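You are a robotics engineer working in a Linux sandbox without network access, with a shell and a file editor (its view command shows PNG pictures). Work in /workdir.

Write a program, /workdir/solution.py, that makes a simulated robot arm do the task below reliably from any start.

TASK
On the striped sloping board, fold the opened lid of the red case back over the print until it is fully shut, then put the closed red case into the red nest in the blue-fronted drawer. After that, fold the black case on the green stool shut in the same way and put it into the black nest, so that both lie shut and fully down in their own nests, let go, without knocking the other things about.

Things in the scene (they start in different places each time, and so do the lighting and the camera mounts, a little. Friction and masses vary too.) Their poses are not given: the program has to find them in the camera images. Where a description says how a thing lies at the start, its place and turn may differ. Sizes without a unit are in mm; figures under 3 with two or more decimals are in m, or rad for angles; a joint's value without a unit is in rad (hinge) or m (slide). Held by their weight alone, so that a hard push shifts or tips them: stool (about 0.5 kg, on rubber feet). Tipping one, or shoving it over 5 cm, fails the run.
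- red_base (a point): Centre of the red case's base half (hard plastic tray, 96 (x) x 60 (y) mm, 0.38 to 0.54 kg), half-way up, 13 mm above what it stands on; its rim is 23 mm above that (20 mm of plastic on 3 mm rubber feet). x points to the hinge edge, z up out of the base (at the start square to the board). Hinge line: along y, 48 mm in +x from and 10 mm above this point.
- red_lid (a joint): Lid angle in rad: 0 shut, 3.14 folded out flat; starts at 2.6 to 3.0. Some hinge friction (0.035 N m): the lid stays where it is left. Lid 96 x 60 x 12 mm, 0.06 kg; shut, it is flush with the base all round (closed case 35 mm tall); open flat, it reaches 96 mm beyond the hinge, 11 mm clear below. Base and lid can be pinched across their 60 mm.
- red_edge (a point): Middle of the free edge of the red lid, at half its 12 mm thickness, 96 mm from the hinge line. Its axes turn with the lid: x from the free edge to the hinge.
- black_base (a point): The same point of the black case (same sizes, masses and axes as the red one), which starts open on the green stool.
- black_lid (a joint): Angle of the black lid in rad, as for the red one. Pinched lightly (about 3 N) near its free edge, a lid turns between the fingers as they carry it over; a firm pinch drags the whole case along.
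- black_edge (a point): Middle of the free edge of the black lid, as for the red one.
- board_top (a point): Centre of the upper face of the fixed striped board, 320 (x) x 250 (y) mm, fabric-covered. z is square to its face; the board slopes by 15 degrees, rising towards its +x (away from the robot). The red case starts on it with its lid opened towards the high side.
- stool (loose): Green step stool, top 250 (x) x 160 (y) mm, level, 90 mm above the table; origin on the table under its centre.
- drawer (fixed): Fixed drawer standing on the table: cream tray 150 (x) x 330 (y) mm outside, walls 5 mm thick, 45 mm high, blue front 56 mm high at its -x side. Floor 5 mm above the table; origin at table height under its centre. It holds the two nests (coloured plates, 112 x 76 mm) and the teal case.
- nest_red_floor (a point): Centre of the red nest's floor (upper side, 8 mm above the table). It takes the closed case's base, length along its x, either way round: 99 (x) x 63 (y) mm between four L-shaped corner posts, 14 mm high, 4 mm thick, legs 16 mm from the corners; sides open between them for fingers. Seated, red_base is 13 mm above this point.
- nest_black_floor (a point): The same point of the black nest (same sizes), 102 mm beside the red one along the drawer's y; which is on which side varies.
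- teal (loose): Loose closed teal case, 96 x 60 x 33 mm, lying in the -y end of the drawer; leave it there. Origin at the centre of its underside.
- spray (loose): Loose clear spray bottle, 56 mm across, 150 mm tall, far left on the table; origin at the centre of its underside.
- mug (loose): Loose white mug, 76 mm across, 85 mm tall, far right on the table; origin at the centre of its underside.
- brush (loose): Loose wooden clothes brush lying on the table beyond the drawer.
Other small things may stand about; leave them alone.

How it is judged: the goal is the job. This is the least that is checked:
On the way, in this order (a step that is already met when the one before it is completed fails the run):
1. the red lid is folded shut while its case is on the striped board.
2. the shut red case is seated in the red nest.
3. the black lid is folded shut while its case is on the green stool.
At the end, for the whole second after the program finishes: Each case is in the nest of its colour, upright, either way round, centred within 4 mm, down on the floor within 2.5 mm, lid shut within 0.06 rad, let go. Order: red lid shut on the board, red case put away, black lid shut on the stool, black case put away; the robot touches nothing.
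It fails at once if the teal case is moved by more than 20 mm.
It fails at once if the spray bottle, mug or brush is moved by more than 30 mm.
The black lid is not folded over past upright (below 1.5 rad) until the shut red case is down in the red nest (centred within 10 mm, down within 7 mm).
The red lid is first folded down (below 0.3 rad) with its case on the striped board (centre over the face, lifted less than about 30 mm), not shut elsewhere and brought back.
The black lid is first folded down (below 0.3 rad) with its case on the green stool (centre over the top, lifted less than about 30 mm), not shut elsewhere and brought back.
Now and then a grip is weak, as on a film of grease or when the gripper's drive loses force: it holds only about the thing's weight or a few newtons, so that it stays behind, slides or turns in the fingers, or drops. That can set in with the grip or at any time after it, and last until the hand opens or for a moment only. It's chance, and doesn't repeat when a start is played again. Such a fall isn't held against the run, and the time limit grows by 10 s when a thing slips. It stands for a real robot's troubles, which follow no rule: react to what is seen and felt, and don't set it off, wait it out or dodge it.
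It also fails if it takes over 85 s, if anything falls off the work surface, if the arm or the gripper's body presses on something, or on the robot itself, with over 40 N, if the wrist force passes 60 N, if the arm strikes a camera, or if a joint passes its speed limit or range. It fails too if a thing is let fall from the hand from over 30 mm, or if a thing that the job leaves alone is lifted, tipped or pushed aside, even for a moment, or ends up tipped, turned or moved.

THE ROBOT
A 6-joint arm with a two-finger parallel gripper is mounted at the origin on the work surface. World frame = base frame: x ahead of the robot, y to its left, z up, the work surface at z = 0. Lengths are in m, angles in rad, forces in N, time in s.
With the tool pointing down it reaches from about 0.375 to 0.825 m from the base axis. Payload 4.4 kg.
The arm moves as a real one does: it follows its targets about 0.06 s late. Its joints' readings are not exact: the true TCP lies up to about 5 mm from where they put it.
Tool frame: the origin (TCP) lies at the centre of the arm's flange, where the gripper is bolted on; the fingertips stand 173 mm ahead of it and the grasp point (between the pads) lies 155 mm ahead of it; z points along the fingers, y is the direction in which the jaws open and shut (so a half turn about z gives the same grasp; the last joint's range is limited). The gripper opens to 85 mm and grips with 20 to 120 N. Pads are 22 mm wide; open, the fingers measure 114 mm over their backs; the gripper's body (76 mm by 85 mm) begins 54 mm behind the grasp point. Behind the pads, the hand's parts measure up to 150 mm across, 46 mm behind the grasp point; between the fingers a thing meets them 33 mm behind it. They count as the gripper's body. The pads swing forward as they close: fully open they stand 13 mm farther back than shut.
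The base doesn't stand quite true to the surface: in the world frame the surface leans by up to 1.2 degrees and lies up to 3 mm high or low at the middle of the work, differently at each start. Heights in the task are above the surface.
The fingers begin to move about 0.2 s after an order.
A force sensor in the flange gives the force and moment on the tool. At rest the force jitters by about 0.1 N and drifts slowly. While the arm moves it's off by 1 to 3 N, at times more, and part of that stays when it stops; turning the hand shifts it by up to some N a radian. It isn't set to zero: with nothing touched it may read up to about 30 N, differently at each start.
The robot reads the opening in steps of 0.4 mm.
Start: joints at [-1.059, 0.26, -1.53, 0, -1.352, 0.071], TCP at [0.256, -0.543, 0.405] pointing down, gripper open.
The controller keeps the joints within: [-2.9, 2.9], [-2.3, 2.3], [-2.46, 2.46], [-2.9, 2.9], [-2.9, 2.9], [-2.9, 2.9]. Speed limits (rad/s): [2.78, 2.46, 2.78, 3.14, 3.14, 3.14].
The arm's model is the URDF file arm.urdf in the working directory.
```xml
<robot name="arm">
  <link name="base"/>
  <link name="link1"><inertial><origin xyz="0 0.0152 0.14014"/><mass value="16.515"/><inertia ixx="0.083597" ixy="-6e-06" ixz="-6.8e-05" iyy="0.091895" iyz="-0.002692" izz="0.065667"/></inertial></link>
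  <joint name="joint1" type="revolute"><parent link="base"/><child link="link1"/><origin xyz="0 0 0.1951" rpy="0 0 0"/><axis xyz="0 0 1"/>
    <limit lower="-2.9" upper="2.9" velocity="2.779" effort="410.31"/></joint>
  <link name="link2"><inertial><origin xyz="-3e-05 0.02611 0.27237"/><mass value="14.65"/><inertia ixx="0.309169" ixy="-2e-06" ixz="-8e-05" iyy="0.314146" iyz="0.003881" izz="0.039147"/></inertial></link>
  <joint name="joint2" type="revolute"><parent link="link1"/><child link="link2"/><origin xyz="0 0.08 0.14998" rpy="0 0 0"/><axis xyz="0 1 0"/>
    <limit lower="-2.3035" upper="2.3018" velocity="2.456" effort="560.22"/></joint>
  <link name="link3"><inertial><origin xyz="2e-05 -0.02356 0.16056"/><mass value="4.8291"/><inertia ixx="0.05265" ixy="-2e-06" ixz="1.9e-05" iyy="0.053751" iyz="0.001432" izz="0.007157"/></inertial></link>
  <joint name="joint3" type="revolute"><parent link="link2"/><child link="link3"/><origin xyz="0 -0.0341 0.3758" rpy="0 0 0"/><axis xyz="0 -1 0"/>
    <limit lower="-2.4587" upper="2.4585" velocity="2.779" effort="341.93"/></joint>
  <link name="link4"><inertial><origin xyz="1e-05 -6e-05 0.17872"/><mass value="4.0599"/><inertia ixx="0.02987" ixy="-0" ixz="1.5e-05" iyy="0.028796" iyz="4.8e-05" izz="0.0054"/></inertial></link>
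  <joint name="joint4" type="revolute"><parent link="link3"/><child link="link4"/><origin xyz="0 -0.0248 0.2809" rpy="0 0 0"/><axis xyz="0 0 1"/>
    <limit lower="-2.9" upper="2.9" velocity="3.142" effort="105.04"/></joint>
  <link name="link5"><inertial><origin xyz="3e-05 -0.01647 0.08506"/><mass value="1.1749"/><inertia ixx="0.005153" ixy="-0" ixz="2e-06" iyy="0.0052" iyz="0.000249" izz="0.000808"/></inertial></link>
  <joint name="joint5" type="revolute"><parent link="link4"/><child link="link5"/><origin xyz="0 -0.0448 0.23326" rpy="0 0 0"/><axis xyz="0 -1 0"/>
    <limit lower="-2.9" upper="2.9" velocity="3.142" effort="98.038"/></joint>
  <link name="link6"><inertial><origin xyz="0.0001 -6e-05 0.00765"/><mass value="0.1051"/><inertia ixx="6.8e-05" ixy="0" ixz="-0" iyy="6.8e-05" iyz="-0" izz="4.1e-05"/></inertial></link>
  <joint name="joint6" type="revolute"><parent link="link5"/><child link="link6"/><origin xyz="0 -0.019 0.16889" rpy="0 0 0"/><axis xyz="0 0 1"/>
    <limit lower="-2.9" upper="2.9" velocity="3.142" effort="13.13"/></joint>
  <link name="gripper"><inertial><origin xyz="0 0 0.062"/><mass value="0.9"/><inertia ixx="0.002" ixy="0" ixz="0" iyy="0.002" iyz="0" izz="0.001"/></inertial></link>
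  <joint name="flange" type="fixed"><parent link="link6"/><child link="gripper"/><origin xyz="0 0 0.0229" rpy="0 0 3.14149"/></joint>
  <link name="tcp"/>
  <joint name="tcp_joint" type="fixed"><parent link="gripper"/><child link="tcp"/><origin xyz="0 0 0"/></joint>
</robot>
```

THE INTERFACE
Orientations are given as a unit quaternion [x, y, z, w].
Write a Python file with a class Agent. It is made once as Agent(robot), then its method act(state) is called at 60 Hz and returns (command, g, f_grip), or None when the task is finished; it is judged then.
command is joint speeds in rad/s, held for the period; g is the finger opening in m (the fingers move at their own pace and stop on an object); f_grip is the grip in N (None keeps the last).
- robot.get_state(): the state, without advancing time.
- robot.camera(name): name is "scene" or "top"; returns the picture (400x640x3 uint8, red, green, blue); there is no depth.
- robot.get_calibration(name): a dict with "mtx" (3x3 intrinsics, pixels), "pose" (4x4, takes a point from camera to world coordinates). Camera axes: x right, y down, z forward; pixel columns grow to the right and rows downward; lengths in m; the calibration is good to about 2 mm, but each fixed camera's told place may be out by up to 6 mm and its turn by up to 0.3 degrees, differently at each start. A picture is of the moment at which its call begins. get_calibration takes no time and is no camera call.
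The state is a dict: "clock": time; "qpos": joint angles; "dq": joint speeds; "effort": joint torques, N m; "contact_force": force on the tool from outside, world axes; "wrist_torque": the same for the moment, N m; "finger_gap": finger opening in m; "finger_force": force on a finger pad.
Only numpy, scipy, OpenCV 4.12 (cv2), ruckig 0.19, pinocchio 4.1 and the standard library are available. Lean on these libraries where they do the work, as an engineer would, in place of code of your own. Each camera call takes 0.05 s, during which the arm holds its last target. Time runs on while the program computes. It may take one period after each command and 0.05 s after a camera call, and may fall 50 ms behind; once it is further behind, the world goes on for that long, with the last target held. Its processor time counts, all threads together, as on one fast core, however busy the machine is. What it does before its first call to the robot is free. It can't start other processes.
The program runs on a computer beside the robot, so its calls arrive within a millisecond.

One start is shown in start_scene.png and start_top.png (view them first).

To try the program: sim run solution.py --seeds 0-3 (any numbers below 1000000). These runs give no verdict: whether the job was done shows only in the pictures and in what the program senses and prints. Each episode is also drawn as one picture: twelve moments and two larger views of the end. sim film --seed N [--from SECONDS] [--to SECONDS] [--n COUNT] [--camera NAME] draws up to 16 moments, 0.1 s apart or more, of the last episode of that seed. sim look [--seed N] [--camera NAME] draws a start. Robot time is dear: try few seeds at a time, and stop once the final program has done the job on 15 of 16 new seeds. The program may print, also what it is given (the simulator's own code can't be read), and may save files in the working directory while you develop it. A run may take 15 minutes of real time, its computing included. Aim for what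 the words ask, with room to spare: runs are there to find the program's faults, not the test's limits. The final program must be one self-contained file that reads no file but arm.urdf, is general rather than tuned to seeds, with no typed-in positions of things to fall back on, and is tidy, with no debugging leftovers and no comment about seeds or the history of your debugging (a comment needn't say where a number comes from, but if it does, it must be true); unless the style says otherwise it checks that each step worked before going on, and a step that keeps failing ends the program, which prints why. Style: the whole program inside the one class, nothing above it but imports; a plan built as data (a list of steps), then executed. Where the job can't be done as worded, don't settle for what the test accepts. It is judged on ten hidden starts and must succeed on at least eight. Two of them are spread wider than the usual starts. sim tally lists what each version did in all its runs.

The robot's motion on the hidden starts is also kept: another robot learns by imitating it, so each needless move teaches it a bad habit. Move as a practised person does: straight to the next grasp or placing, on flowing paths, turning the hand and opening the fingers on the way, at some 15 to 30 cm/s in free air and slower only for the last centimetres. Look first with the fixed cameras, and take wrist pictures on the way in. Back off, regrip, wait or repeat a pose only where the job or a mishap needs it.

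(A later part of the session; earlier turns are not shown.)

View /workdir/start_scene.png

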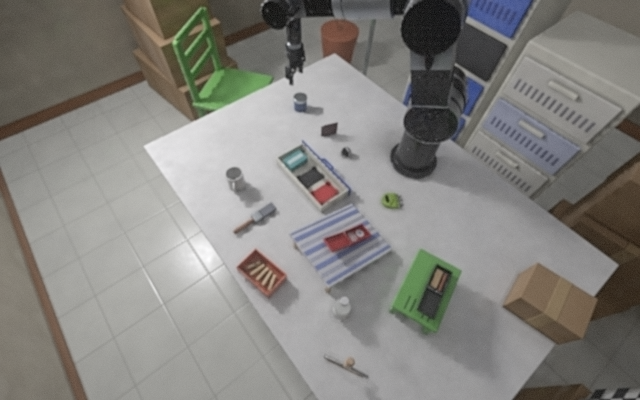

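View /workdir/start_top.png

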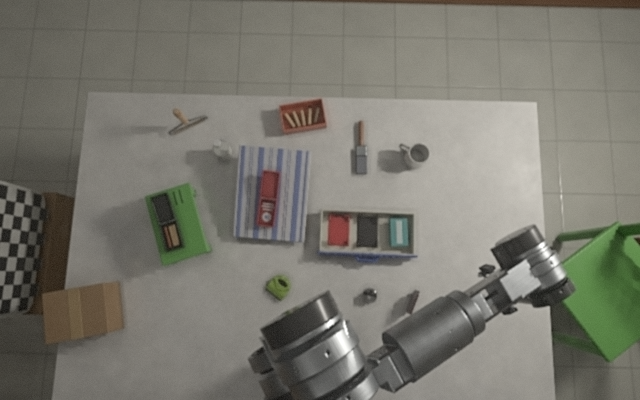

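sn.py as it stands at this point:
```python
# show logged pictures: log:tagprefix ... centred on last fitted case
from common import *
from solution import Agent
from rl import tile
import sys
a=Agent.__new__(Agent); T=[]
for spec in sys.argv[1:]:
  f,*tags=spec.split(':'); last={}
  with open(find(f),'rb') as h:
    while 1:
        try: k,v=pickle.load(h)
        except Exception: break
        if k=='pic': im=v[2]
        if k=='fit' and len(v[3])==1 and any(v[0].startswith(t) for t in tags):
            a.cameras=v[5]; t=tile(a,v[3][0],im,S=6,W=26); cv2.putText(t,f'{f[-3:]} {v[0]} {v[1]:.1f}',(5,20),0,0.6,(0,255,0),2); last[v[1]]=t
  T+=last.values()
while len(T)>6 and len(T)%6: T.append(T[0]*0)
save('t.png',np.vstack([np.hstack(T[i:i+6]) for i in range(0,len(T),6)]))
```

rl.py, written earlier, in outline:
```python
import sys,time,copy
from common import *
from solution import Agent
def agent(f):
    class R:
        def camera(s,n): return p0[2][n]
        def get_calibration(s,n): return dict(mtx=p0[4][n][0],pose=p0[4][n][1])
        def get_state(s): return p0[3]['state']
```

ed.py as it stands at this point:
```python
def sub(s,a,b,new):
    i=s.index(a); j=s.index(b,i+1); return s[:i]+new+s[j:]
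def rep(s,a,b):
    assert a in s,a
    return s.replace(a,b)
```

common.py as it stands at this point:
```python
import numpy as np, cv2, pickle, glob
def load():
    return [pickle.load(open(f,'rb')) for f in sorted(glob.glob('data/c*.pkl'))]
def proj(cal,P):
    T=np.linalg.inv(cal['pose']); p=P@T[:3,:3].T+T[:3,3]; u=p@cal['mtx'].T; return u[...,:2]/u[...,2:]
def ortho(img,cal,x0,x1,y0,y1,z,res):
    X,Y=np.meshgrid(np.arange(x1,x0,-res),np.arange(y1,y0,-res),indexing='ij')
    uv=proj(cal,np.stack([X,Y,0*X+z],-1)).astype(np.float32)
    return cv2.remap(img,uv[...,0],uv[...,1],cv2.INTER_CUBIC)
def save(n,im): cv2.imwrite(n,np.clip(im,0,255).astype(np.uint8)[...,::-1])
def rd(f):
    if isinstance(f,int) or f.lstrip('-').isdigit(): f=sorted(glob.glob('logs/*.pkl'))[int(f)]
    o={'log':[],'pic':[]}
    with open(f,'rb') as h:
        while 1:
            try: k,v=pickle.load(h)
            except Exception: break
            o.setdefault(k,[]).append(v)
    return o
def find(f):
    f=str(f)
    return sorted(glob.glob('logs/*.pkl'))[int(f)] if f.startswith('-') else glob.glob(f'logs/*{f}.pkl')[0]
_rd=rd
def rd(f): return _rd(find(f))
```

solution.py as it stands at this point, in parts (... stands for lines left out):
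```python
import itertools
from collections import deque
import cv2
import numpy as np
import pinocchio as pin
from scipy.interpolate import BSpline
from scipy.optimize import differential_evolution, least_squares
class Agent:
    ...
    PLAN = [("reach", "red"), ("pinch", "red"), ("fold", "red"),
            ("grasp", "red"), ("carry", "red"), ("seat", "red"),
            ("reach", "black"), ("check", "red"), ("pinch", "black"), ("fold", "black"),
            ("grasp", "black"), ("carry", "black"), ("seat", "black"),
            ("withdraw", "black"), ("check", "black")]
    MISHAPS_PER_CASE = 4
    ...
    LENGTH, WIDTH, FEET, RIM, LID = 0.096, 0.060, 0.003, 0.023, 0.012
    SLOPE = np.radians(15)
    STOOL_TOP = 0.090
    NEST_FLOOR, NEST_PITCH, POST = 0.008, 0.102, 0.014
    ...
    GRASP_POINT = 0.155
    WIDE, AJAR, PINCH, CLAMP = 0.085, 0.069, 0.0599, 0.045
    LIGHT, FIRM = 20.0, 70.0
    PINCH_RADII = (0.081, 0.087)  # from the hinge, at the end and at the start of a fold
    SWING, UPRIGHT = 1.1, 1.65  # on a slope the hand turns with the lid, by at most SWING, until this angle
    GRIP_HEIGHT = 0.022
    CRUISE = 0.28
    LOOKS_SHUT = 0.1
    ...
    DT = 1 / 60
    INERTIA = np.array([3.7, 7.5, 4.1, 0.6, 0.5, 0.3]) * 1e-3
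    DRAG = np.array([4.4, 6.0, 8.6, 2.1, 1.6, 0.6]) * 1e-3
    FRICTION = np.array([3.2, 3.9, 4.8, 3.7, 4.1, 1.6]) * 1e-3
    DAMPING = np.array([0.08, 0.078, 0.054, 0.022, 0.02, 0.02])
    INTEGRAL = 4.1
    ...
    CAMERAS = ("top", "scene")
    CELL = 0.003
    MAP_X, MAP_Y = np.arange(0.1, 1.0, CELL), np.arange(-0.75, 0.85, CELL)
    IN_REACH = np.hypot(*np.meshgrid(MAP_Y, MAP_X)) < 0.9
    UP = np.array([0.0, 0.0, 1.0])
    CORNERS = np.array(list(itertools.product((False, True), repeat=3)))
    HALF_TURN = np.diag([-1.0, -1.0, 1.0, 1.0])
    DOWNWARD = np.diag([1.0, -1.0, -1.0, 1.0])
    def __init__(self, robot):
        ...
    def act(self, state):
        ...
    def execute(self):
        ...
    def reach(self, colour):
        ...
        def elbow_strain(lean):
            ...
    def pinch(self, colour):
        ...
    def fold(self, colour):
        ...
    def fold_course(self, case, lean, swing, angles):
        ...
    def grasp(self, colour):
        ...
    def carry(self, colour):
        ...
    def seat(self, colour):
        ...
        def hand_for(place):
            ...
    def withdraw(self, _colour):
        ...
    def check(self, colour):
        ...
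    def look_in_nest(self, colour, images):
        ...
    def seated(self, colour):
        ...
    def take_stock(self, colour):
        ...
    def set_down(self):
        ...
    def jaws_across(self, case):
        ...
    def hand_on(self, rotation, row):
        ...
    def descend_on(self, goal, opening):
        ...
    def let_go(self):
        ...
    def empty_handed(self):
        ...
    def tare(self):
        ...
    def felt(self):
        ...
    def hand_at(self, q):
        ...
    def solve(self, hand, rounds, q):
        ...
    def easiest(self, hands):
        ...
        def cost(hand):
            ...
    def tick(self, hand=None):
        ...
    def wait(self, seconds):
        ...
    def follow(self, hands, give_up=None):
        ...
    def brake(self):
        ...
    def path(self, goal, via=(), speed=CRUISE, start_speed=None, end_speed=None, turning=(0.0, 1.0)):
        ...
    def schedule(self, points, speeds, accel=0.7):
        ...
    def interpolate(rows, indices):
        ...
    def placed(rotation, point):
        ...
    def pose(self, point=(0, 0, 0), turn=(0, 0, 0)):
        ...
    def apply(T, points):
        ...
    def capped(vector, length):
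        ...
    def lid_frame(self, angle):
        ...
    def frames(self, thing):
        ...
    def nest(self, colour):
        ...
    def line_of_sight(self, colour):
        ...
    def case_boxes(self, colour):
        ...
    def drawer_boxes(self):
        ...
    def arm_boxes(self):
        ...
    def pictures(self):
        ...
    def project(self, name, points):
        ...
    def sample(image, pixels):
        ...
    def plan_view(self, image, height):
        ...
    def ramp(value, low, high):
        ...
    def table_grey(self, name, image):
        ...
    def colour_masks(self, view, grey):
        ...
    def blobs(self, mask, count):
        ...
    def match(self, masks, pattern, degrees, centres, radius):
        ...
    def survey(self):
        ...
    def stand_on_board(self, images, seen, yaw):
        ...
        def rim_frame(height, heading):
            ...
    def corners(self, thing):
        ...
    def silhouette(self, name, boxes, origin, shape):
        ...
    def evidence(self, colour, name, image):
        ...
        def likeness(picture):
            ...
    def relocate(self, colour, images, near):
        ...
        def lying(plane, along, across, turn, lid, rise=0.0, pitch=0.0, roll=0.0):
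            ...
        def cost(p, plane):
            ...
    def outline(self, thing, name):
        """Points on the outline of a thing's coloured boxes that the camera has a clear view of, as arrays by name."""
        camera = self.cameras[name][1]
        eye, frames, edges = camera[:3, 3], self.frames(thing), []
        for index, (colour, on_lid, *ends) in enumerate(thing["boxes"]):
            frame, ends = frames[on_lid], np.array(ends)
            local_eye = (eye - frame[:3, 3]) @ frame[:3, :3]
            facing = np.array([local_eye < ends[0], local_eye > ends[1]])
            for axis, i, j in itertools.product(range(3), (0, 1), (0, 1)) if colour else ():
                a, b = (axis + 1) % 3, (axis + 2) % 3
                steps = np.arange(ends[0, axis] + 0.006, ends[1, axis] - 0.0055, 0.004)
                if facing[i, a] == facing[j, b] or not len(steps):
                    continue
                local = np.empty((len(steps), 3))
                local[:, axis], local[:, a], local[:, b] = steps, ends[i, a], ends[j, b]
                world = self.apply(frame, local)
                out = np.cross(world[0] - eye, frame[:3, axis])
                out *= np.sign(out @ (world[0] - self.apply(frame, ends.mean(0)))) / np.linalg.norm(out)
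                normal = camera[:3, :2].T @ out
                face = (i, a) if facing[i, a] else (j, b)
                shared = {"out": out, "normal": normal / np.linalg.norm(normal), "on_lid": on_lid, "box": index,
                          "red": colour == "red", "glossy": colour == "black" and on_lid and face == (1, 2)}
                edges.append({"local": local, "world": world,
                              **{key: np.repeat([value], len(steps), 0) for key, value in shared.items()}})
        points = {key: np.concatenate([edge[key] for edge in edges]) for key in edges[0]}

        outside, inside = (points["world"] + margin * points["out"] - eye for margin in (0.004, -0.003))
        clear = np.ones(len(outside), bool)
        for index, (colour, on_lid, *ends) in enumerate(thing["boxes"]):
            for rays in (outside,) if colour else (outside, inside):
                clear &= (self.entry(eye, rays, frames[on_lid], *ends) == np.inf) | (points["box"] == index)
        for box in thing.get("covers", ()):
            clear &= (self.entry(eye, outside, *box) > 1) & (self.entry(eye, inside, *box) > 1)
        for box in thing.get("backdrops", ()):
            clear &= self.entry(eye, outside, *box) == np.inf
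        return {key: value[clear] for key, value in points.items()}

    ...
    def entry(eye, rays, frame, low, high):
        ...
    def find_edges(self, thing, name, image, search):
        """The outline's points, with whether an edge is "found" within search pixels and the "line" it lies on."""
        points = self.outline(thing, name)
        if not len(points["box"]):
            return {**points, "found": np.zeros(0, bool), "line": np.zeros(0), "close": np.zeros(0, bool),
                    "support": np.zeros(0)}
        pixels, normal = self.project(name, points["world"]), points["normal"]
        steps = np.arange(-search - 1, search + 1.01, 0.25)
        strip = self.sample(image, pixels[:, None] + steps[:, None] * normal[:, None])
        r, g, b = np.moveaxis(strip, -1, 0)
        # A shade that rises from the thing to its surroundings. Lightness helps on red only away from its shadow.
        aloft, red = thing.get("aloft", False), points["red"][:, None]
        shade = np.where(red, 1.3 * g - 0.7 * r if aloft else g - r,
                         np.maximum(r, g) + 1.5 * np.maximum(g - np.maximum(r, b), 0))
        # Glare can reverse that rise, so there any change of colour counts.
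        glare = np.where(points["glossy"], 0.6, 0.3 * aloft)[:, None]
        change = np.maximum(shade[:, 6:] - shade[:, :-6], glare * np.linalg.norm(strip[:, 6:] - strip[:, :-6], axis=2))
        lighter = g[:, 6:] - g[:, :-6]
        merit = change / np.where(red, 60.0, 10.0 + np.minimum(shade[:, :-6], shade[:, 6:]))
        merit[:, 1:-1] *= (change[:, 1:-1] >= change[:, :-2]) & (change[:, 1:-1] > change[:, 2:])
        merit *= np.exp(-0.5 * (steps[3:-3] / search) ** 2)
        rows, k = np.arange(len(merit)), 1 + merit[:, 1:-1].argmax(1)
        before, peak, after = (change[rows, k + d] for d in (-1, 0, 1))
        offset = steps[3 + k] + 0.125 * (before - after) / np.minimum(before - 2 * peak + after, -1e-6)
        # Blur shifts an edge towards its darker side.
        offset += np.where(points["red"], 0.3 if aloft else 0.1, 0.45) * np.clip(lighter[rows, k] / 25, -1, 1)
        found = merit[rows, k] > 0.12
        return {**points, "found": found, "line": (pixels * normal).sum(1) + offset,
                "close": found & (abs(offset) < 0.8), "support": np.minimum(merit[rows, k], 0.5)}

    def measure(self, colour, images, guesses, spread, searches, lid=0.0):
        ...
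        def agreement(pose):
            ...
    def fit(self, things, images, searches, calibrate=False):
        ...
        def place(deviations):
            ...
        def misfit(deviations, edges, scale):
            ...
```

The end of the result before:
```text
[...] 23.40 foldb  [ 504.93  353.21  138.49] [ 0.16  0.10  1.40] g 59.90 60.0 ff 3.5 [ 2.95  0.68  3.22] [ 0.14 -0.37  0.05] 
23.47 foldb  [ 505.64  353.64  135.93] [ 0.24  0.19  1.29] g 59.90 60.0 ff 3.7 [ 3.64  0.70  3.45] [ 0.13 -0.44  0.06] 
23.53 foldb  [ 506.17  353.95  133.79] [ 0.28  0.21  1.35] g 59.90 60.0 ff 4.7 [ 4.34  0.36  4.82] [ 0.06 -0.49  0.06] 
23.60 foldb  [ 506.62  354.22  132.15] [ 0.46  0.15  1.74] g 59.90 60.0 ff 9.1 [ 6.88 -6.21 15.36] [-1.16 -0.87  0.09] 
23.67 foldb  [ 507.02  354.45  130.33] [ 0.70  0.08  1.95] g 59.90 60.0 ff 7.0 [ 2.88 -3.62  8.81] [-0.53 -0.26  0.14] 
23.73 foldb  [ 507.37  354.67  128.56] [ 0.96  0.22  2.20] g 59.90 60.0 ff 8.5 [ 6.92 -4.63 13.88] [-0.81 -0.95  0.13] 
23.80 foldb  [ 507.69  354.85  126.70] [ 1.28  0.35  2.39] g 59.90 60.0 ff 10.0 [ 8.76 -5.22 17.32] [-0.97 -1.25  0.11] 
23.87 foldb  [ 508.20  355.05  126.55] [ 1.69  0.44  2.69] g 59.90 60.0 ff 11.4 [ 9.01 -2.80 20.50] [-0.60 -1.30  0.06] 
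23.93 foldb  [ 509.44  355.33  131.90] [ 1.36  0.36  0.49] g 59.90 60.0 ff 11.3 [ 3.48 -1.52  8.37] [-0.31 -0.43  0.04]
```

```bash
cd /workdir && python -c "
from common import *
np.set_printoptions(precision=2,suppress=True,linewidth=200)
L=rd('530262')['log']
for r in L[::8]:
    if 4.5<r[0]<7.4 or 13.3<r[0]<16: print(r[1],round(r[0],2),r[9],r[2][:3,3],r[2][:3,2])
"; cat ts.py je.py | head -60
```

```text
pinchr 4.56 [ 0.09  0.93 -0.84  0.02 -1.72  0.05] [0.69 0.03 0.14] [-0.34 -0.01 -0.94]
pinchr 4.69 [ 0.09  0.93 -0.84  0.02 -1.72  0.05] [0.69 0.03 0.14] [-0.34 -0.01 -0.94]
pinchr 4.83 [ 0.09  0.93 -0.84  0.02 -1.72  0.05] [0.69 0.03 0.14] [-0.34 -0.01 -0.94]
foldr 4.96 [ 0.09  0.93 -0.84  0.02 -1.72  0.05] [0.69 0.03 0.14] [-0.34 -0.01 -0.94]
foldr 5.09 [ 0.09  0.91 -0.86  0.02 -1.7   0.05] [0.69 0.03 0.14] [-0.33 -0.01 -0.95]
foldr 5.22 [ 0.09  0.85 -0.94  0.02 -1.64  0.05] [0.69 0.03 0.15] [-0.29 -0.01 -0.96]
foldr 5.36 [ 0.09  0.75 -1.07  0.02 -1.53  0.05] [0.68 0.03 0.15] [-0.21 -0.   -0.98]
foldr 5.49 [ 0.1   0.62 -1.24  0.01 -1.38  0.06] [0.68 0.03 0.16] [-0.1   0.   -0.99]
foldr 5.62 [ 0.1   0.48 -1.42  0.   -1.23  0.06] [0.67 0.03 0.17] [ 0.02  0.01 -1.  ]
foldr 5.76 [ 0.11  0.35 -1.58 -0.01 -1.07  0.07] [0.66 0.03 0.17] [ 0.14  0.01 -0.99]
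foldr 5.89 [ 0.11  0.23 -1.74 -0.02 -0.91  0.09] [0.65 0.03 0.18] [ 0.26  0.01 -0.97]
foldr 6.03 [ 0.12  0.11 -1.9  -0.04 -0.75  0.11] [0.64 0.02 0.18] [ 0.38  0.02 -0.93]
foldr 6.16 [ 0.13  0.   -2.05 -0.07 -0.59  0.15] [0.63 0.02 0.18] [ 0.48  0.02 -0.87]
foldr 6.29 [ 0.14 -0.08 -2.18 -0.13 -0.43  0.21] [0.62 0.02 0.19] [ 0.58  0.02 -0.81]
foldr 6.42 [ 0.14 -0.15 -2.31 -0.25 -0.28  0.33] [0.61 0.02 0.19] [ 0.66  0.03 -0.75]
foldr 6.56 [ 0.14 -0.2  -2.42 -0.47 -0.16  0.54] [0.6  0.02 0.19] [ 0.71  0.03 -0.7 ]
foldr 6.69 [ 0.11 -0.23 -2.43 -0.76 -0.08  0.82] [0.59 0.02 0.18] [ 0.73  0.03 -0.68]
foldr 6.83 [ 0.1  -0.24 -2.43 -0.89 -0.05  0.93] [0.58 0.02 0.17] [ 0.73  0.03 -0.68]
foldr 6.96 [ 0.13 -0.25 -2.43 -0.61 -0.12  0.68] [0.58 0.02 0.17] [ 0.71  0.03 -0.71]
foldr 7.09 [ 0.15 -0.24 -2.43 -0.36 -0.21  0.45] [0.57 0.02 0.16] [ 0.67  0.03 -0.74]
take_stockr 7.22 [ 0.15 -0.24 -2.43 -0.34 -0.23  0.42] [0.57 0.02 0.16] [ 0.66  0.03 -0.75]
take_stockr 7.36 [ 0.16 -0.26 -2.43 -0.3  -0.26  0.39] [0.57 0.02 0.17] [ 0.66  0.03 -0.75]
pinchr 13.32 [ 0.11  0.97 -0.78  0.01 -1.81  0.03] [0.68 0.03 0.15] [-0.4  -0.03 -0.91]
foldr 13.46 [ 0.11  0.97 -0.78  0.01 -1.81  0.03] [0.68 0.03 0.15] [-0.4  -0.03 -0.91]
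foldr 13.59 [ 0.11  0.95 -0.8   0.01 -1.8   0.03] [0.67 0.03 0.15] [-0.4  -0.03 -0.92]
foldr 13.72 [ 0.11  0.9  -0.87  0.01 -1.74  0.03] [0.67 0.03 0.15] [-0.36 -0.03 -0.93]
foldr 13.86 [ 0.11  0.81 -0.99  0.01 -1.65  0.04] [0.67 0.03 0.16] [-0.3  -0.03 -0.95]
foldr 13.99 [ 0.11  0.68 -1.16  0.   -1.51  0.04] [0.66 0.03 0.16] [-0.2  -0.02 -0.98]
foldr 14.12 [ 0.11  0.53 -1.34 -0.   -1.35  0.04] [0.65 0.03 0.17] [-0.08 -0.01 -1.  ]
foldr 14.26 [ 0.12  0.39 -1.51 -0.01 -1.19  0.05] [0.64 0.03 0.18] [ 0.04 -0.   -1.  ]
foldr 14.39 [ 0.12  0.26 -1.68 -0.02 -1.04  0.05] [0.63 0.03 0.18] [ 0.16  0.01 -0.99]
foldr 14.53 [ 0.12  0.14 -1.84 -0.03 -0.88  0.06] [0.62 0.03 0.18] [ 0.28  0.02 -0.96]
foldr 14.66 [ 0.13  0.03 -1.98 -0.04 -0.73  0.08] [0.61 0.03 0.18] [ 0.39  0.02 -0.92]
foldr 14.79 [ 0.13 -0.06 -2.11 -0.06 -0.59  0.1 ] [0.61 0.03 0.18] [ 0.48  0.03 -0.87]
foldr 14.93 [ 0.14 -0.13 -2.21 -0.09 -0.48  0.13] [0.6  0.03 0.18] [ 0.55  0.04 -0.83]
foldr 15.06 [ 0.14 -0.18 -2.27 -0.11 -0.43  0.15] [0.59 0.03 0.18] [ 0.58  0.04 -0.81]
foldr 15.19 [ 0.14 -0.2  -2.3  -0.11 -0.42  0.16] [0.58 0.03 0.18] [ 0.58  0.04 -0.81]
foldr 15.32 [ 0.14 -0.21 -2.3  -0.1  -0.45  0.15] [0.57 0.02 0.17] [ 0.56  0.04 -0.83]
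foldr 15.46 [ 0.14 -0.19 -2.28 -0.08 -0.51  0.13] [0.56 0.02 0.17] [ 0.52  0.03 -0.86]
foldr 15.59 [ 0.14 -0.16 -2.24 -0.07 -0.58  0.11] [0.55 0.02 0.16] [ 0.47  0.03 -0.88]
foldr 15.72 [ 0.14 -0.13 -2.21 -0.05 -0.64  0.1 ] [0.55 0.02 0.16] [ 0.41  0.03 -0.91]
foldr 15.86 [ 0.14 -0.1  -2.17 -0.04 -0.7   0.09] [0.54 0.02 0.15] [ 0.36  0.02 -0.93]
foldr 15.99 [ 0.14 -0.05 -2.13 -0.03 -0.76  0.08] [0.54 0.02 0.15] [ 0.3   0.02 -0.95]
import time
from common import *
from solution import Agent
class R:
    def __init__(s,d): s.d=d
    def camera(s,n): return s.d[n][1]
    def get_calibration(s,n): return s.d[n+'_cal']
    def get_state(s): return s.d['state']
if __name__=='__main__':
  for i,d in enumerate(load()):
    a=Agent(R(d)); t=time.process_time(); r=a.survey(); t=time.process_time()-t
    print(i,r,f'{t:.2f}',[round(x['seen'],2) for x in (a.drawer,*a.cases.values())],a.cases['red']['pose'][:3,3].round(3),[round(c['lid'],2) for c in a.cases.values()])
from common import *
import sys
from scipy.signal import lfilter
np.set_printoptions(precision=1,suppress=True,linewidth=200,floatmode='fixed',sign=' ')
L=rd(sys.argv[1])['log'][1:]
t=np.array([r[0] for r in L]);qc=np.array([r[9] for r in L]);q=np.array([r[10] for r in L])
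v=np.gradient(qc,axis=0)*60
e=lfilter([0,0.335],[1,-0.665],qc-qc[0],axis=0)+qc[0]
e=0.2*(lfilter([0.335],[1,-0.665],qc-qc[0],axis=0)+qc[0])*0+e
for i in range(0,len(t),int(sys.argv[2])): print(f'{t[i]:.2f}',L[i][1],v[i]*1e3,(e-q)[i]*1e3)
```

```bash
cd /workdir && cat > lt.py <<'E'
from ts import *
np.set_printoptions(precision=2,suppress=True,linewidth=200)
for i,d in enumerate(load()):
    a=Agent(R(d)); a.survey(); c=a.cases['red']; jaws=a.jaws_across(c)
    swing=np.clip(c['lid']-a.UPRIGHT,0,a.SWING); o=[]
    for f in (0.25,0.4,0.55,0.7,0.85):
        q=a.q; Q=[]
        for row in a.fold_course(c,f*swing,swing,np.linspace(c['lid'],0,14)):
            q=a.solve(a.hand_on(jaws,row),20,q); Q.append(q)
        Q=np.array(Q); o.append(f"[{Q[:,2].min():.2f} {Q[:,2].max():.2f} {abs(Q[:,4]).min():.2f}]")
    print(i,c['pose'][:2,3],f'{swing:.2f}',*o, a.cases['black']['pose'][:2,3])
E
python lt.py
```

```text
0 [0.43 0.05] 1.10 [-2.86 -1.34 0.52] [-2.69 -1.16 0.63] [-2.52 -0.97 0.76] [-2.36 -0.76 0.90] [-2.25 -0.53 0.99] [0.46 0.32]
1 [0.44 0.16] 1.10 [-2.77 -1.34 0.43] [-2.61 -1.15 0.55] [-2.44 -0.94 0.69] [-2.28 -0.72 0.85] [-2.16 -0.44 0.97] [0.4  0.43]
2 [0.49 0.01] 1.09 [-2.71 -1.35 0.40] [-2.55 -1.16 0.52] [-2.40 -0.95 0.67] [-2.24 -0.73 0.83] [-2.11 -0.45 0.96] [0.46 0.25]
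3 [0.43 0.14] 1.10 [-2.77 -1.36 0.58] [-2.63 -1.18 0.63] [-2.48 -0.99 0.73] [-2.32 -0.78 0.86] [-2.20 -0.55 0.94] [0.41 0.44]
4 [0.55 0.15] 1.07 [-2.43 -1.10 0.55] [-2.30 -0.88 0.61] [-2.16 -0.61 0.71] [-2.02 -0.20 0.86] [0.17 1.89 2.44] [0.38 0.44]
5 [0.53 0.02] 1.10 [-2.63 -1.12 0.27] [-2.46 -0.89 0.42] [-2.29 -0.61 0.60] [-2.13 -0.12 0.79] [0.30 2.01 2.47] [0.39 0.41]
6 [0.48 0.16] 1.10 [-2.64 -1.11 0.54] [-2.50 -0.89 0.62] [-2.34 -0.63 0.73] [-2.19 -0.28 0.87] [0.08 2.07 2.54] [0.45 0.47]
7 [0.57 0.02] 1.10 [-2.50 -0.83 0.08] [-2.33 -0.48 0.37] [0.35 2.15 2.18] [0.11 2.00 2.32] [0.34 1.88 2.43] [0.51 0.33]
8 [0.54 0.04] 1.10 [-2.61 -1.12 0.20] [-2.43 -0.88 0.41] [-2.26 -0.59 0.61] [0.22 2.08 2.36] [0.29 1.97 2.48] [0.48 0.34]
9 [0.47 0.16] 1.10 [-2.74 -1.15 0.26] [-2.56 -0.92 0.46] [-2.39 -0.67 0.65] [-2.23 -0.30 0.83] [0.07 2.08 2.53] [0.43 0.44]
10 [0.53 0.1 ] 1.10 [-2.61 -1.02 0.26] [-2.43 -0.76 0.44] [-2.27 -0.42 0.63] [0.22 2.06 2.35] [0.10 1.95 2.46] [0.42 0.49]
11 [ 0.43 -0.01] 1.10 [-2.89 -1.45 0.54] [-2.72 -1.27 0.62] [-2.56 -1.09 0.74] [-2.40 -0.90 0.87] [-2.28 -0.70 0.96] [0.59 0.27]
12 [0.5  0.16] 1.10 [-2.54 -1.20 0.62] [-2.43 -1.00 0.65] [-2.29 -0.78 0.73] [-2.15 -0.50 0.86] [0.14 2.02 2.49] [0.49 0.41]
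13 [0.53 0.16] 1.10 [-2.47 -1.03 0.56] [-2.35 -0.79 0.60] [-2.21 -0.49 0.70] [0.12 2.00 2.33] [0.15 1.93 2.45] [0.47 0.32]
14 [0.43 0.01] 1.06 [-2.77 -1.56 0.48] [-2.64 -1.40 0.61] [-2.50 -1.24 0.75] [-2.37 -1.07 0.89] [-2.28 -0.89 0.97] [0.38 0.47]
15 [0.6  0.08] 0.96 [-2.35 -0.90 0.26] [-2.19 -0.62 0.47] [-2.04 -0.07 0.67] [0.31 1.87 2.31] [-1.80 0.32 1.01] [0.4  0.45]
16 [0.49 0.16] 1.08 [-2.56 -1.31 0.60] [-2.44 -1.12 0.65] [-2.31 -0.92 0.74] [-2.16 -0.70 0.87] [-2.04 -0.42 0.97] [0.42 0.44]
17 [ 0.53 -0.06] 1.10 [-2.52 -1.16 0.21] [-2.40 -0.93 0.41] [-2.27 -0.66 0.61] [-2.13 -0.23 0.81] [0.34 2.01 2.49] [0.43 0.29]
18 [0.49 0.06] 1.10 [-2.72 -1.20 0.36] [-2.55 -0.99 0.51] [-2.38 -0.75 0.67] [-2.22 -0.45 0.84] [-2.09 -0.01 0.97] [0.46 0.39]
19 [0.51 0.12] 0.98 [-2.54 -1.28 0.50] [-2.39 -1.09 0.60] [-2.25 -0.90 0.73] [-2.12 -0.67 0.87] [-2.01 -0.38 0.97] [0.38 0.43]
20 [ 0.52 -0.06] 1.10 [-2.46 -1.15 0.37] [-2.39 -0.93 0.47] [-2.28 -0.67 0.63] [-2.15 -0.26 0.81] [0.28 2.02 2.48] [0.51 0.35]
21 [0.5  0.22] 1.10 [-2.42 -1.17 0.71] [-2.32 -0.97 0.74] [-2.20 -0.74 0.79] [-2.07 -0.47 0.90] [0.14 1.95 2.47] [0.43 0.44]
22 [0.53 0.08] 1.10 [-2.63 -0.89 0.12] [-2.44 -0.59 0.39] [-2.27 -0.28 0.60] [0.24 2.10 2.37] [0.24 1.98 2.48] [0.47 0.37]
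23 [0.45 0.13] 1.10 [-2.68 -1.31 0.66] [-2.56 -1.12 0.70] [-2.42 -0.93 0.78] [-2.27 -0.72 0.89] [-2.15 -0.47 0.96] [0.48 0.43]
```

```bash
cd /workdir && ls -t logs | head -14 | tr '\n' ' '; python sn.py 689600:check:take 581051:check:take 253118:take 530262:check
```

View /workdir/t.png

```text
1799221844239253118.pkl 1799221844228530262.pkl 1799221805130689600.pkl 1799221805120581051.pkl 1799221805122885604.pkl 1799221805014818313.pkl 1799221563917753170.pkl 1799221563729963946.pkl 1799221563731377776.pkl 1799221563953145639.pkl 1799221425056766307.pkl 1799221425057175129.pkl 1799221425056655545.pkl 1799221425094632947.pkl
```

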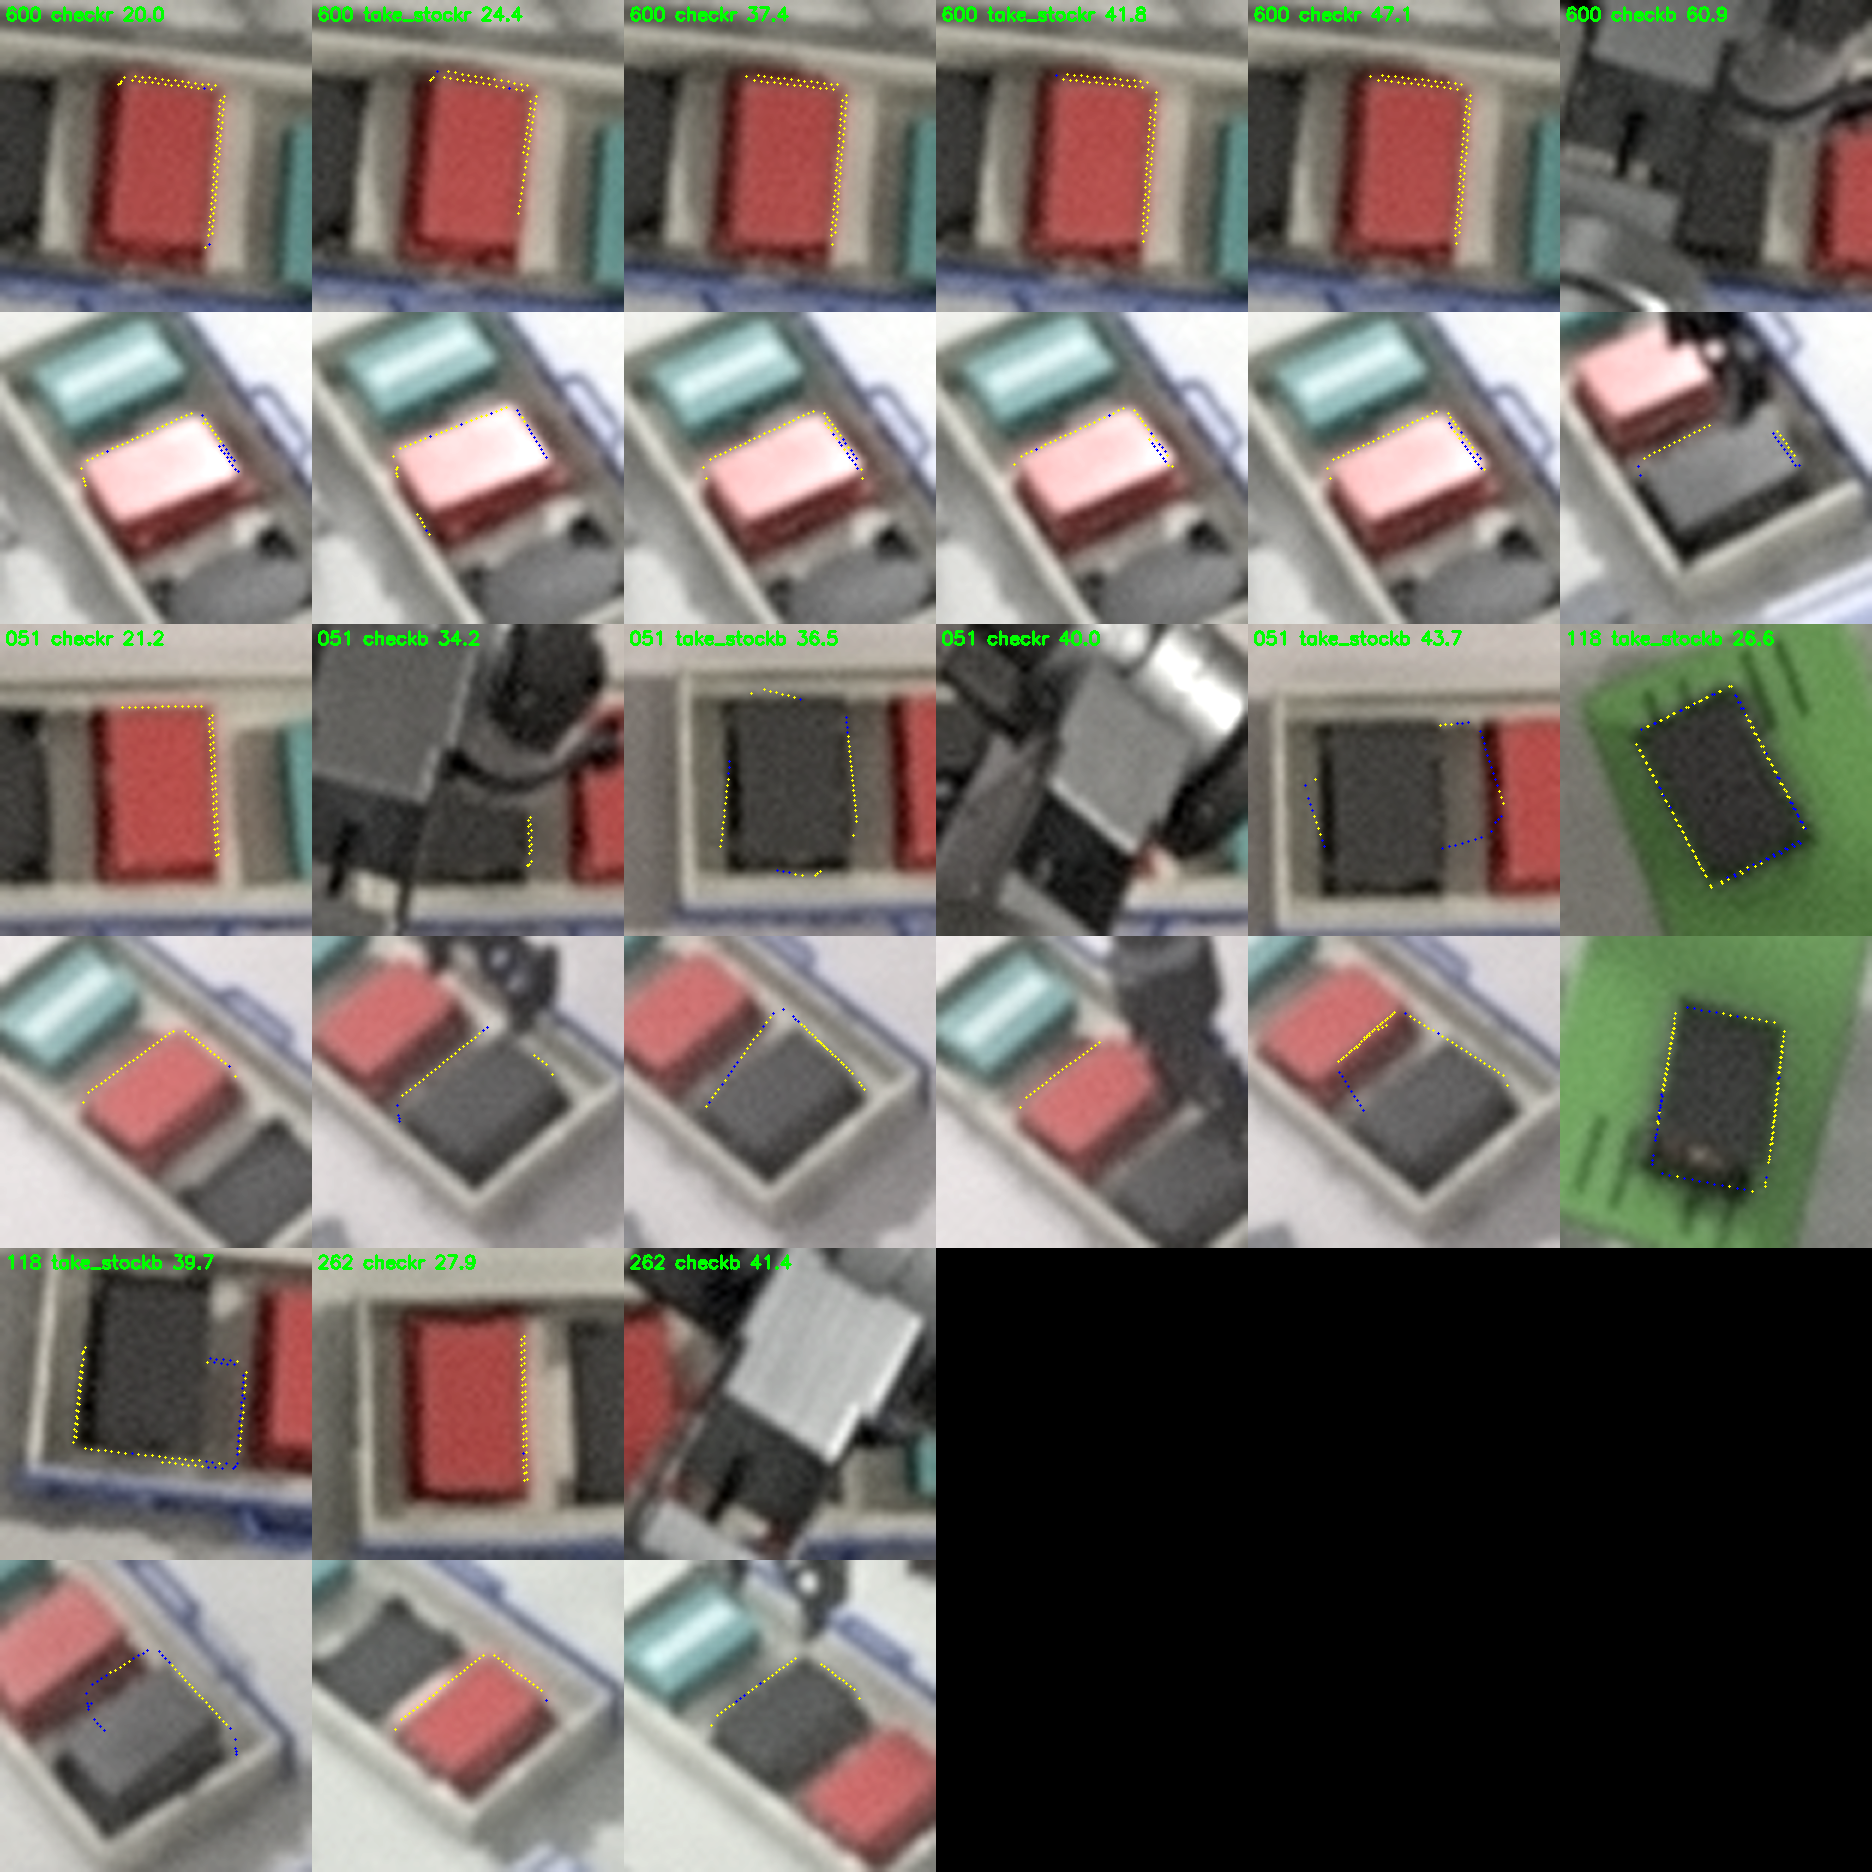

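```bash
cd /workdir && cat > ev.py <<'E'
from rl import *
T=[]
for spec in sys.argv[1:]:
    f,tag,col=spec.split(':'); a,o=agent(f)
    for p in [p for p in o['pic'] if p[0]==tag][:1]:
        a.state=p[3]['state']; t=[]
        for n in a.CAMERAS:
            im=p[2][n].astype(np.float32); e=a.evidence(col,n,im)
            c=a.project(n,a.nest(col)[:3,3]).astype(int); W=40
            r,g,b=np.moveaxis(np.log((im+4)/(a.table_grey(n,im)+4)),-1,0)
            for x in (im,np.dstack([e*250+100]*3),np.dstack([(r-b)*800+100]*3)):
                t.append(cv2.resize(x[c[1]-W:c[1]+W,c[0]-W:c[0]+W],None,fx=3.5,fy=3.5,interpolation=cv2.INTER_NEAREST))
        T.append(np.hstack(t))
save('t.png',np.vstack(T))
E
python ev.py 581051:take_stockb:black 689600:checkb:black 689600:take_stockr:red 818313:checkb:black; python - <<'E'
import re
s=open('/workdir/ev.py').read()
E
```

View /workdir/t.png

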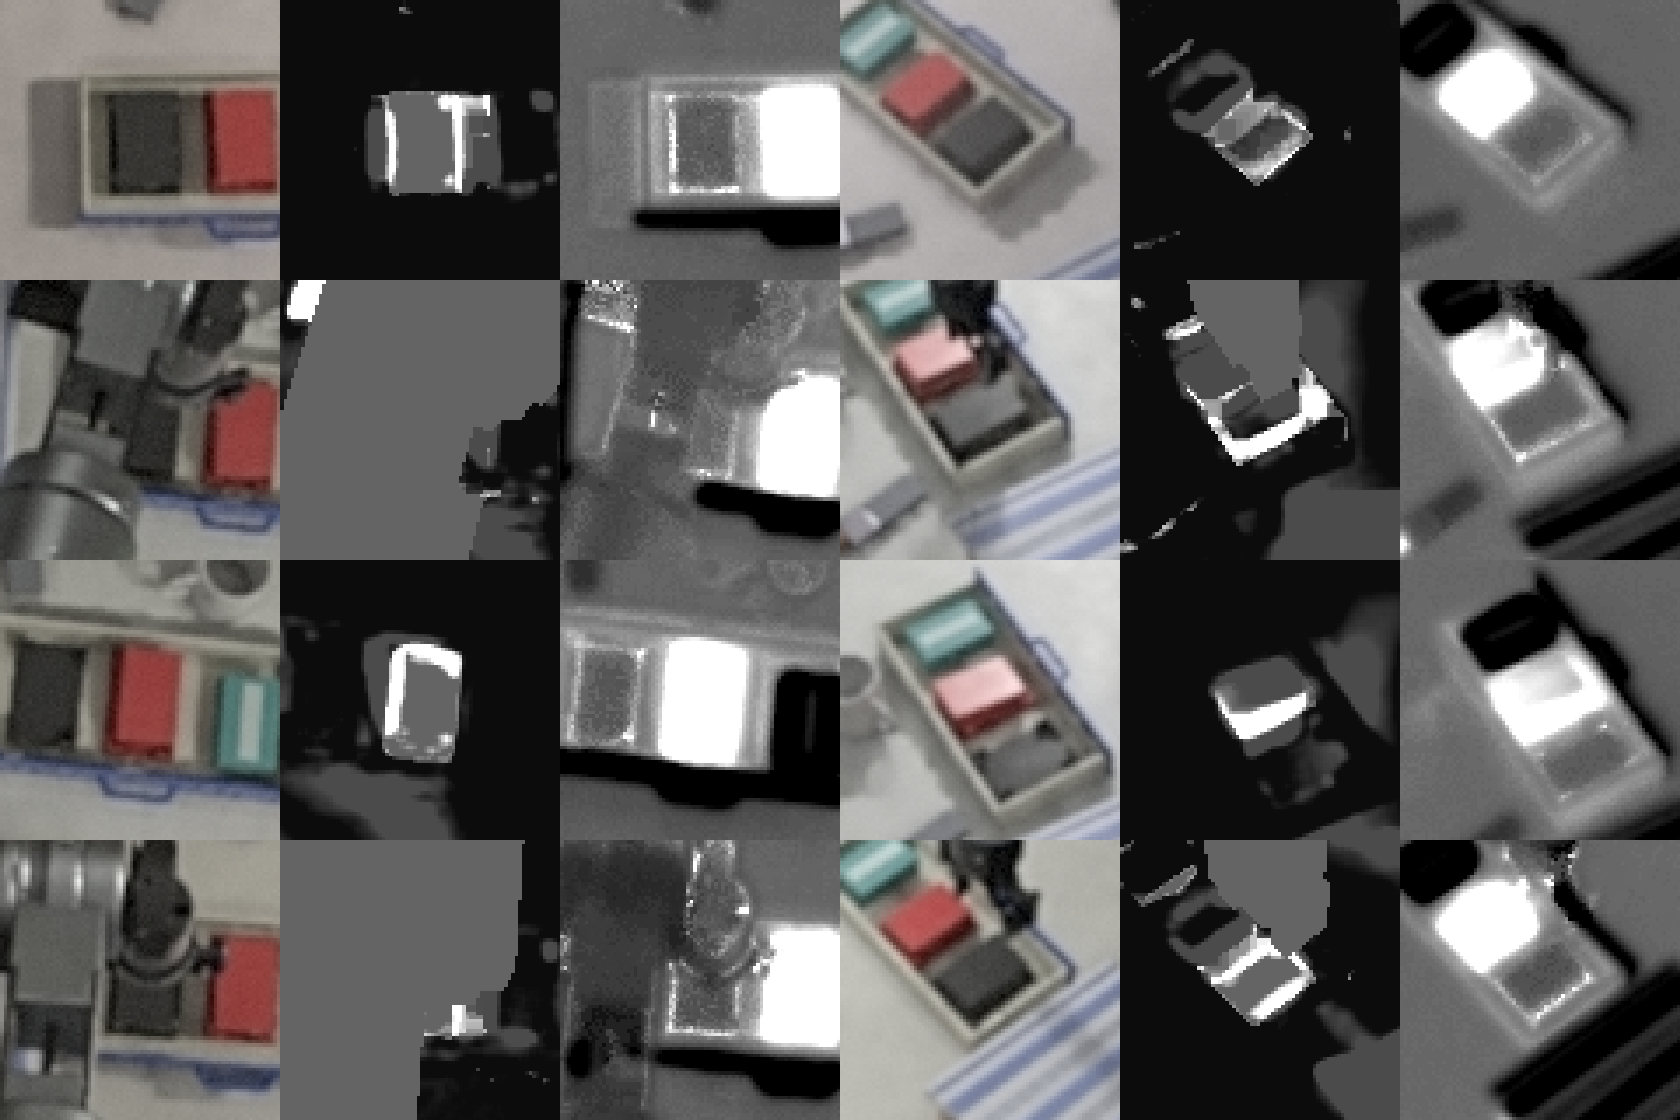

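```bash
cd /workdir && cp solution.py v12.py && cat > p1.py <<'E'
from ed import *
s=open('solution.py').read()
s=rep(s,'''                if facing[i, a] == facing[j, b] or not len(steps):
                    continue
''','''                faces = [face for face in ((i, a), (j, b)) if facing[face]]
                on_top = on_lid and (1, 2) in faces
                crease = len(faces) == 2 and on_top and thing.get("creases", False)
                if not len(steps) or not (len(faces) == 1 or crease):
                    continue
''')
s=rep(s,'''                out *= np.sign(out @ (world[0] - self.apply(frame, ends.mean(0)))) / np.linalg.norm(out)
''','''                middle = np.r_[ends.mean(0)[:2], ends[1, 2]] if crease else ends.mean(0)
                out *= np.sign(out @ (world[0] - self.apply(frame, middle))) / np.linalg.norm(out)
''')
s=rep(s,'''                face = (i, a) if facing[i, a] else (j, b)
''','')
s=rep(s,'''"red": colour == "red", "glossy": colour == "black" and on_lid and face == (1, 2)}''',
 '''"red": colour == "red", "glossy": colour == "black" and on_top, "crease": crease}''')
s=rep(s,'''                clear &= (self.entry(eye, rays, frames[on_lid], *ends) == np.inf) | (points["box"] == index)
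''','''                clear &= self.entry(eye, rays, frames[on_lid], *ends) > np.where(points["box"] == index, 0, behind)
''')
s=rep(s,'''        clear = np.ones(len(outside), bool)
''','''        clear, behind = np.ones(len(outside), bool), np.where(points["crease"], 1, 1e9)
''')
s=rep(s,'''            clear &= self.entry(eye, outside, *box) == np.inf
''','''            clear &= self.entry(eye, outside, *box) > behind
''')
s=rep(s,'''        lighter = g[:, 6:] - g[:, :-6]
''','''        lighter = g[:, 6:] - g[:, :-6]
        change = np.where(points["crease"][:, None], (strip[:, :-6] - strip[:, 6:]).max(2), change)
''')
open('solution.py','w').write(s)
E
python p1.py; cat > ck.py <<'E'
from rl import *
import os
fs=sorted(glob.glob('logs/*.pkl'))[-14:]
T=[]
for f in fs:
    f=f[-10:-4]; a,o=agent(f)
    for p in o['pic']:
        if not (p[0].startswith('check') or (p[0].startswith('take') and f in('689600','581051') ) or (f=='253118' and p[3]['t']>39)): continue
        col='red' if p[0][-1]=='r' else 'black'
        a.state=p[3]['state']; im={k:v.astype(np.float32) for k,v in p[2].items()}
        fit=[x for x in o['fit'] if x[0]==p[0]][0][3][0]
        nest=a.nest(col); w=np.eye(4) if fit['pose'][:3,0]@nest[:3,0]>0 else a.HALF_TURN
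        out=''
        for cr,dz in ((0,0),(1,0),(1,-0.011)):
            a.cases[col]['creases']=cr
            n2=nest@a.pose((0,0,dz))
            a.measure(col,im,[n2@w],(0.004,0.004,0.004,0,0,0.01,0.05),(3,2,1.5)); c=a.cases[col]
            out+=f" | seen {c['seen']:.2f} lid {c['lid']:5.2f} {str((np.linalg.inv(n2)@c['pose'])[:3,3]*1e3):18s}"
            if cr and not dz: T.append(tile(a,c,p[2],5,26))
        print(f,p[0][:5],col[0],out)
while len(T)%8: T.append(T[0]*0)
save('t.png',np.vstack([np.hstack(T[i:i+8]) for i in range(0,len(T),8)]))
E
python ck.py
```

```text
963946 check r  | seen 0.99 lid  0.01 [ 1.  -0.6  2. ]   | seen 0.99 lid  0.03 [0.7 1.5 1.7]      | seen 0.99 lid  0.07 [-0.4  1.1  8.9]  
963946 check b  | seen 0.65 lid  0.05 [-3.6 -1.3  2.5]   | seen 0.82 lid  0.07 [-1.3 -1.2  1.4]   | seen 0.86 lid  0.09 [-3.4 -5.6  5.7]  
377776 check r  | seen 1.00 lid -0.02 [2.9 0.  0. ]      | seen 0.96 lid -0.06 [ 1.9 -0.   1.5]   | seen 0.99 lid -0.02 [ 1.3 -0.5  7.6]  
753170 check r  | seen 1.00 lid  0.02 [-0.7  2.2  1.9]   | seen 0.83 lid -0.02 [-2.2 -0.  -0.5]   | seen 0.92 lid  0.03 [-3.1 -0.8  4.3]  
753170 check b  | seen 0.77 lid -0.02 [-0.2  1.2 -0.9]   | seen 0.70 lid  0.00 [ 0.8  0.9 -1.6]   | seen 0.65 lid  0.01 [-1.3 -3.4  2.1]  
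818313 check r  | seen 1.00 lid -0.02 [ 2.6 -0.9 -0.3]   | seen 0.97 lid -0.05 [1.8 0.  1.6]      | seen 0.98 lid -0.02 [ 1.3 -0.4  8.1]  
818313 check b  | seen 1.00 lid -0.02 [ 0.  -0.1  0.1]   | seen 0.96 lid -0.02 [-0.3 -0.9 -2.1]   | seen 0.97 lid  0.01 [-1.3 -2.2  4.8]  
581051 check r  | seen 1.00 lid -0.03 [-0.4 -2.1 -1.9]   | seen 0.91 lid  0.00 [ 0.1 -1.2 -3.1]   | seen 0.94 lid  0.04 [-0.2 -0.7  5.2]  
581051 check b  | seen 0.89 lid  0.00 [ 3.5 -6.8  3.3]   | seen 0.62 lid  0.01 [ 0.9 -0.6 -1.4]   | seen 0.70 lid  0.02 [-4.1 -6.6 -2. ]  
581051 take_ b  | seen 0.90 lid -0.05 [ 2.1 -6.6  6.7]   | seen 0.58 lid -0.06 [ 1.8 -1.6  3.7]   | seen 0.76 lid  0.00 [-0.  -1.2  7.7]  
581051 check r  | seen 1.00 lid  0.01 [-1.3 -0.5  0.9]   | seen 0.98 lid  0.02 [ 2.9  0.7 -0.9]   | seen 0.98 lid  0.03 [-0.1 -3.3  2.8]  
581051 take_ b  | seen 0.90 lid -0.02 [ 2.8 -7.2  4.6]   | seen 0.72 lid -0.01 [ 2.  -1.2  0.6]   | seen 0.70 lid  0.01 [ 1.6 -1.4  8.8]  
885604 check r  | seen 1.00 lid  0.01 [0.1 0.6 0.4]      | seen 0.98 lid  0.07 [ 0.2  0.1 -4. ]   | seen 1.00 lid  0.09 [-0.1 -0.5  3.7]  
885604 check b  | seen 0.76 lid  0.02 [-2.2  0.6  0.8]   | seen 0.68 lid -0.03 [-0.5 -0.1  0.9]   | seen 0.65 lid -0.00 [-1.9 -3.9  4.1]  
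689600 check r  | seen 0.88 lid -0.02 [ 3.5 -1.3  6.7]   | seen 0.91 lid -0.09 [ 3.8 -1.3  5.5]   | seen 0.87 lid -0.05 [ 3.2 -1.5 11.9]  
689600 take_ r  | seen 0.86 lid -0.03 [ 3.3 -1.   7.1]   | seen 0.88 lid -0.09 [ 3.6 -0.7  5.9]   | seen 0.86 lid -0.05 [ 3.1 -0.9 12.9]  
689600 check r  | seen 0.88 lid -0.01 [-0.3 -0.7  6.7]   | seen 0.90 lid -0.07 [-0.5 -0.3  5.3]   | seen 0.86 lid -0.02 [-1.8 -0.5 11.8]  
689600 take_ r  | seen 0.89 lid -0.01 [ 0.1 -0.6  6.8]   | seen 0.92 lid -0.08 [-0.4 -0.3  6.4]   | seen 0.87 lid -0.03 [-1.3 -0.4 13.2]  
689600 check r  | seen 0.91 lid -0.03 [ 0.3 -0.7  6.9]   | seen 0.93 lid -0.08 [-0.5 -0.6  5.7]   | seen 0.89 lid -0.04 [-1.4 -0.9 12. ]  
689600 check b  | seen 0.59 lid  0.01 [ 0.6 -3.6  2.1]   | seen 0.70 lid  0.00 [ 1.3 -0.9  1.2]   | seen 0.62 lid  0.02 [-0.7 -4.9  4. ]  
530262 check r  | seen 0.98 lid  0.01 [-0.1 -2.6 -2.4]   | seen 0.98 lid  0.02 [ 0.9 -1.6 -2. ]   | seen 0.99 lid  0.04 [ 0.6 -1.8  7.1]  
530262 check b  | seen 0.85 lid -0.00 [ 0.2 -0.  -0. ]   | seen 0.73 lid -0.00 [ 0.6 -0.8  0.3]   | seen 0.72 lid -0.00 [-2.6 -4.7  4.9]  
253118 check r  | seen 0.97 lid  0.03 [ 0.9 -2.2  3.2]   | seen 0.97 lid  0.07 [ 1.1 -1.8  1. ]   | seen 0.96 lid  0.11 [ 0.2 -2.4  8.4]  
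253118 take_ b  | seen 0.73 lid -0.02 [-3.2  2.7 17.2]   | seen 0.64 lid -0.03 [-3.2 -3.3 11.7]   | seen 0.71 lid  0.00 [-6.4 -4.5 15.8]
```

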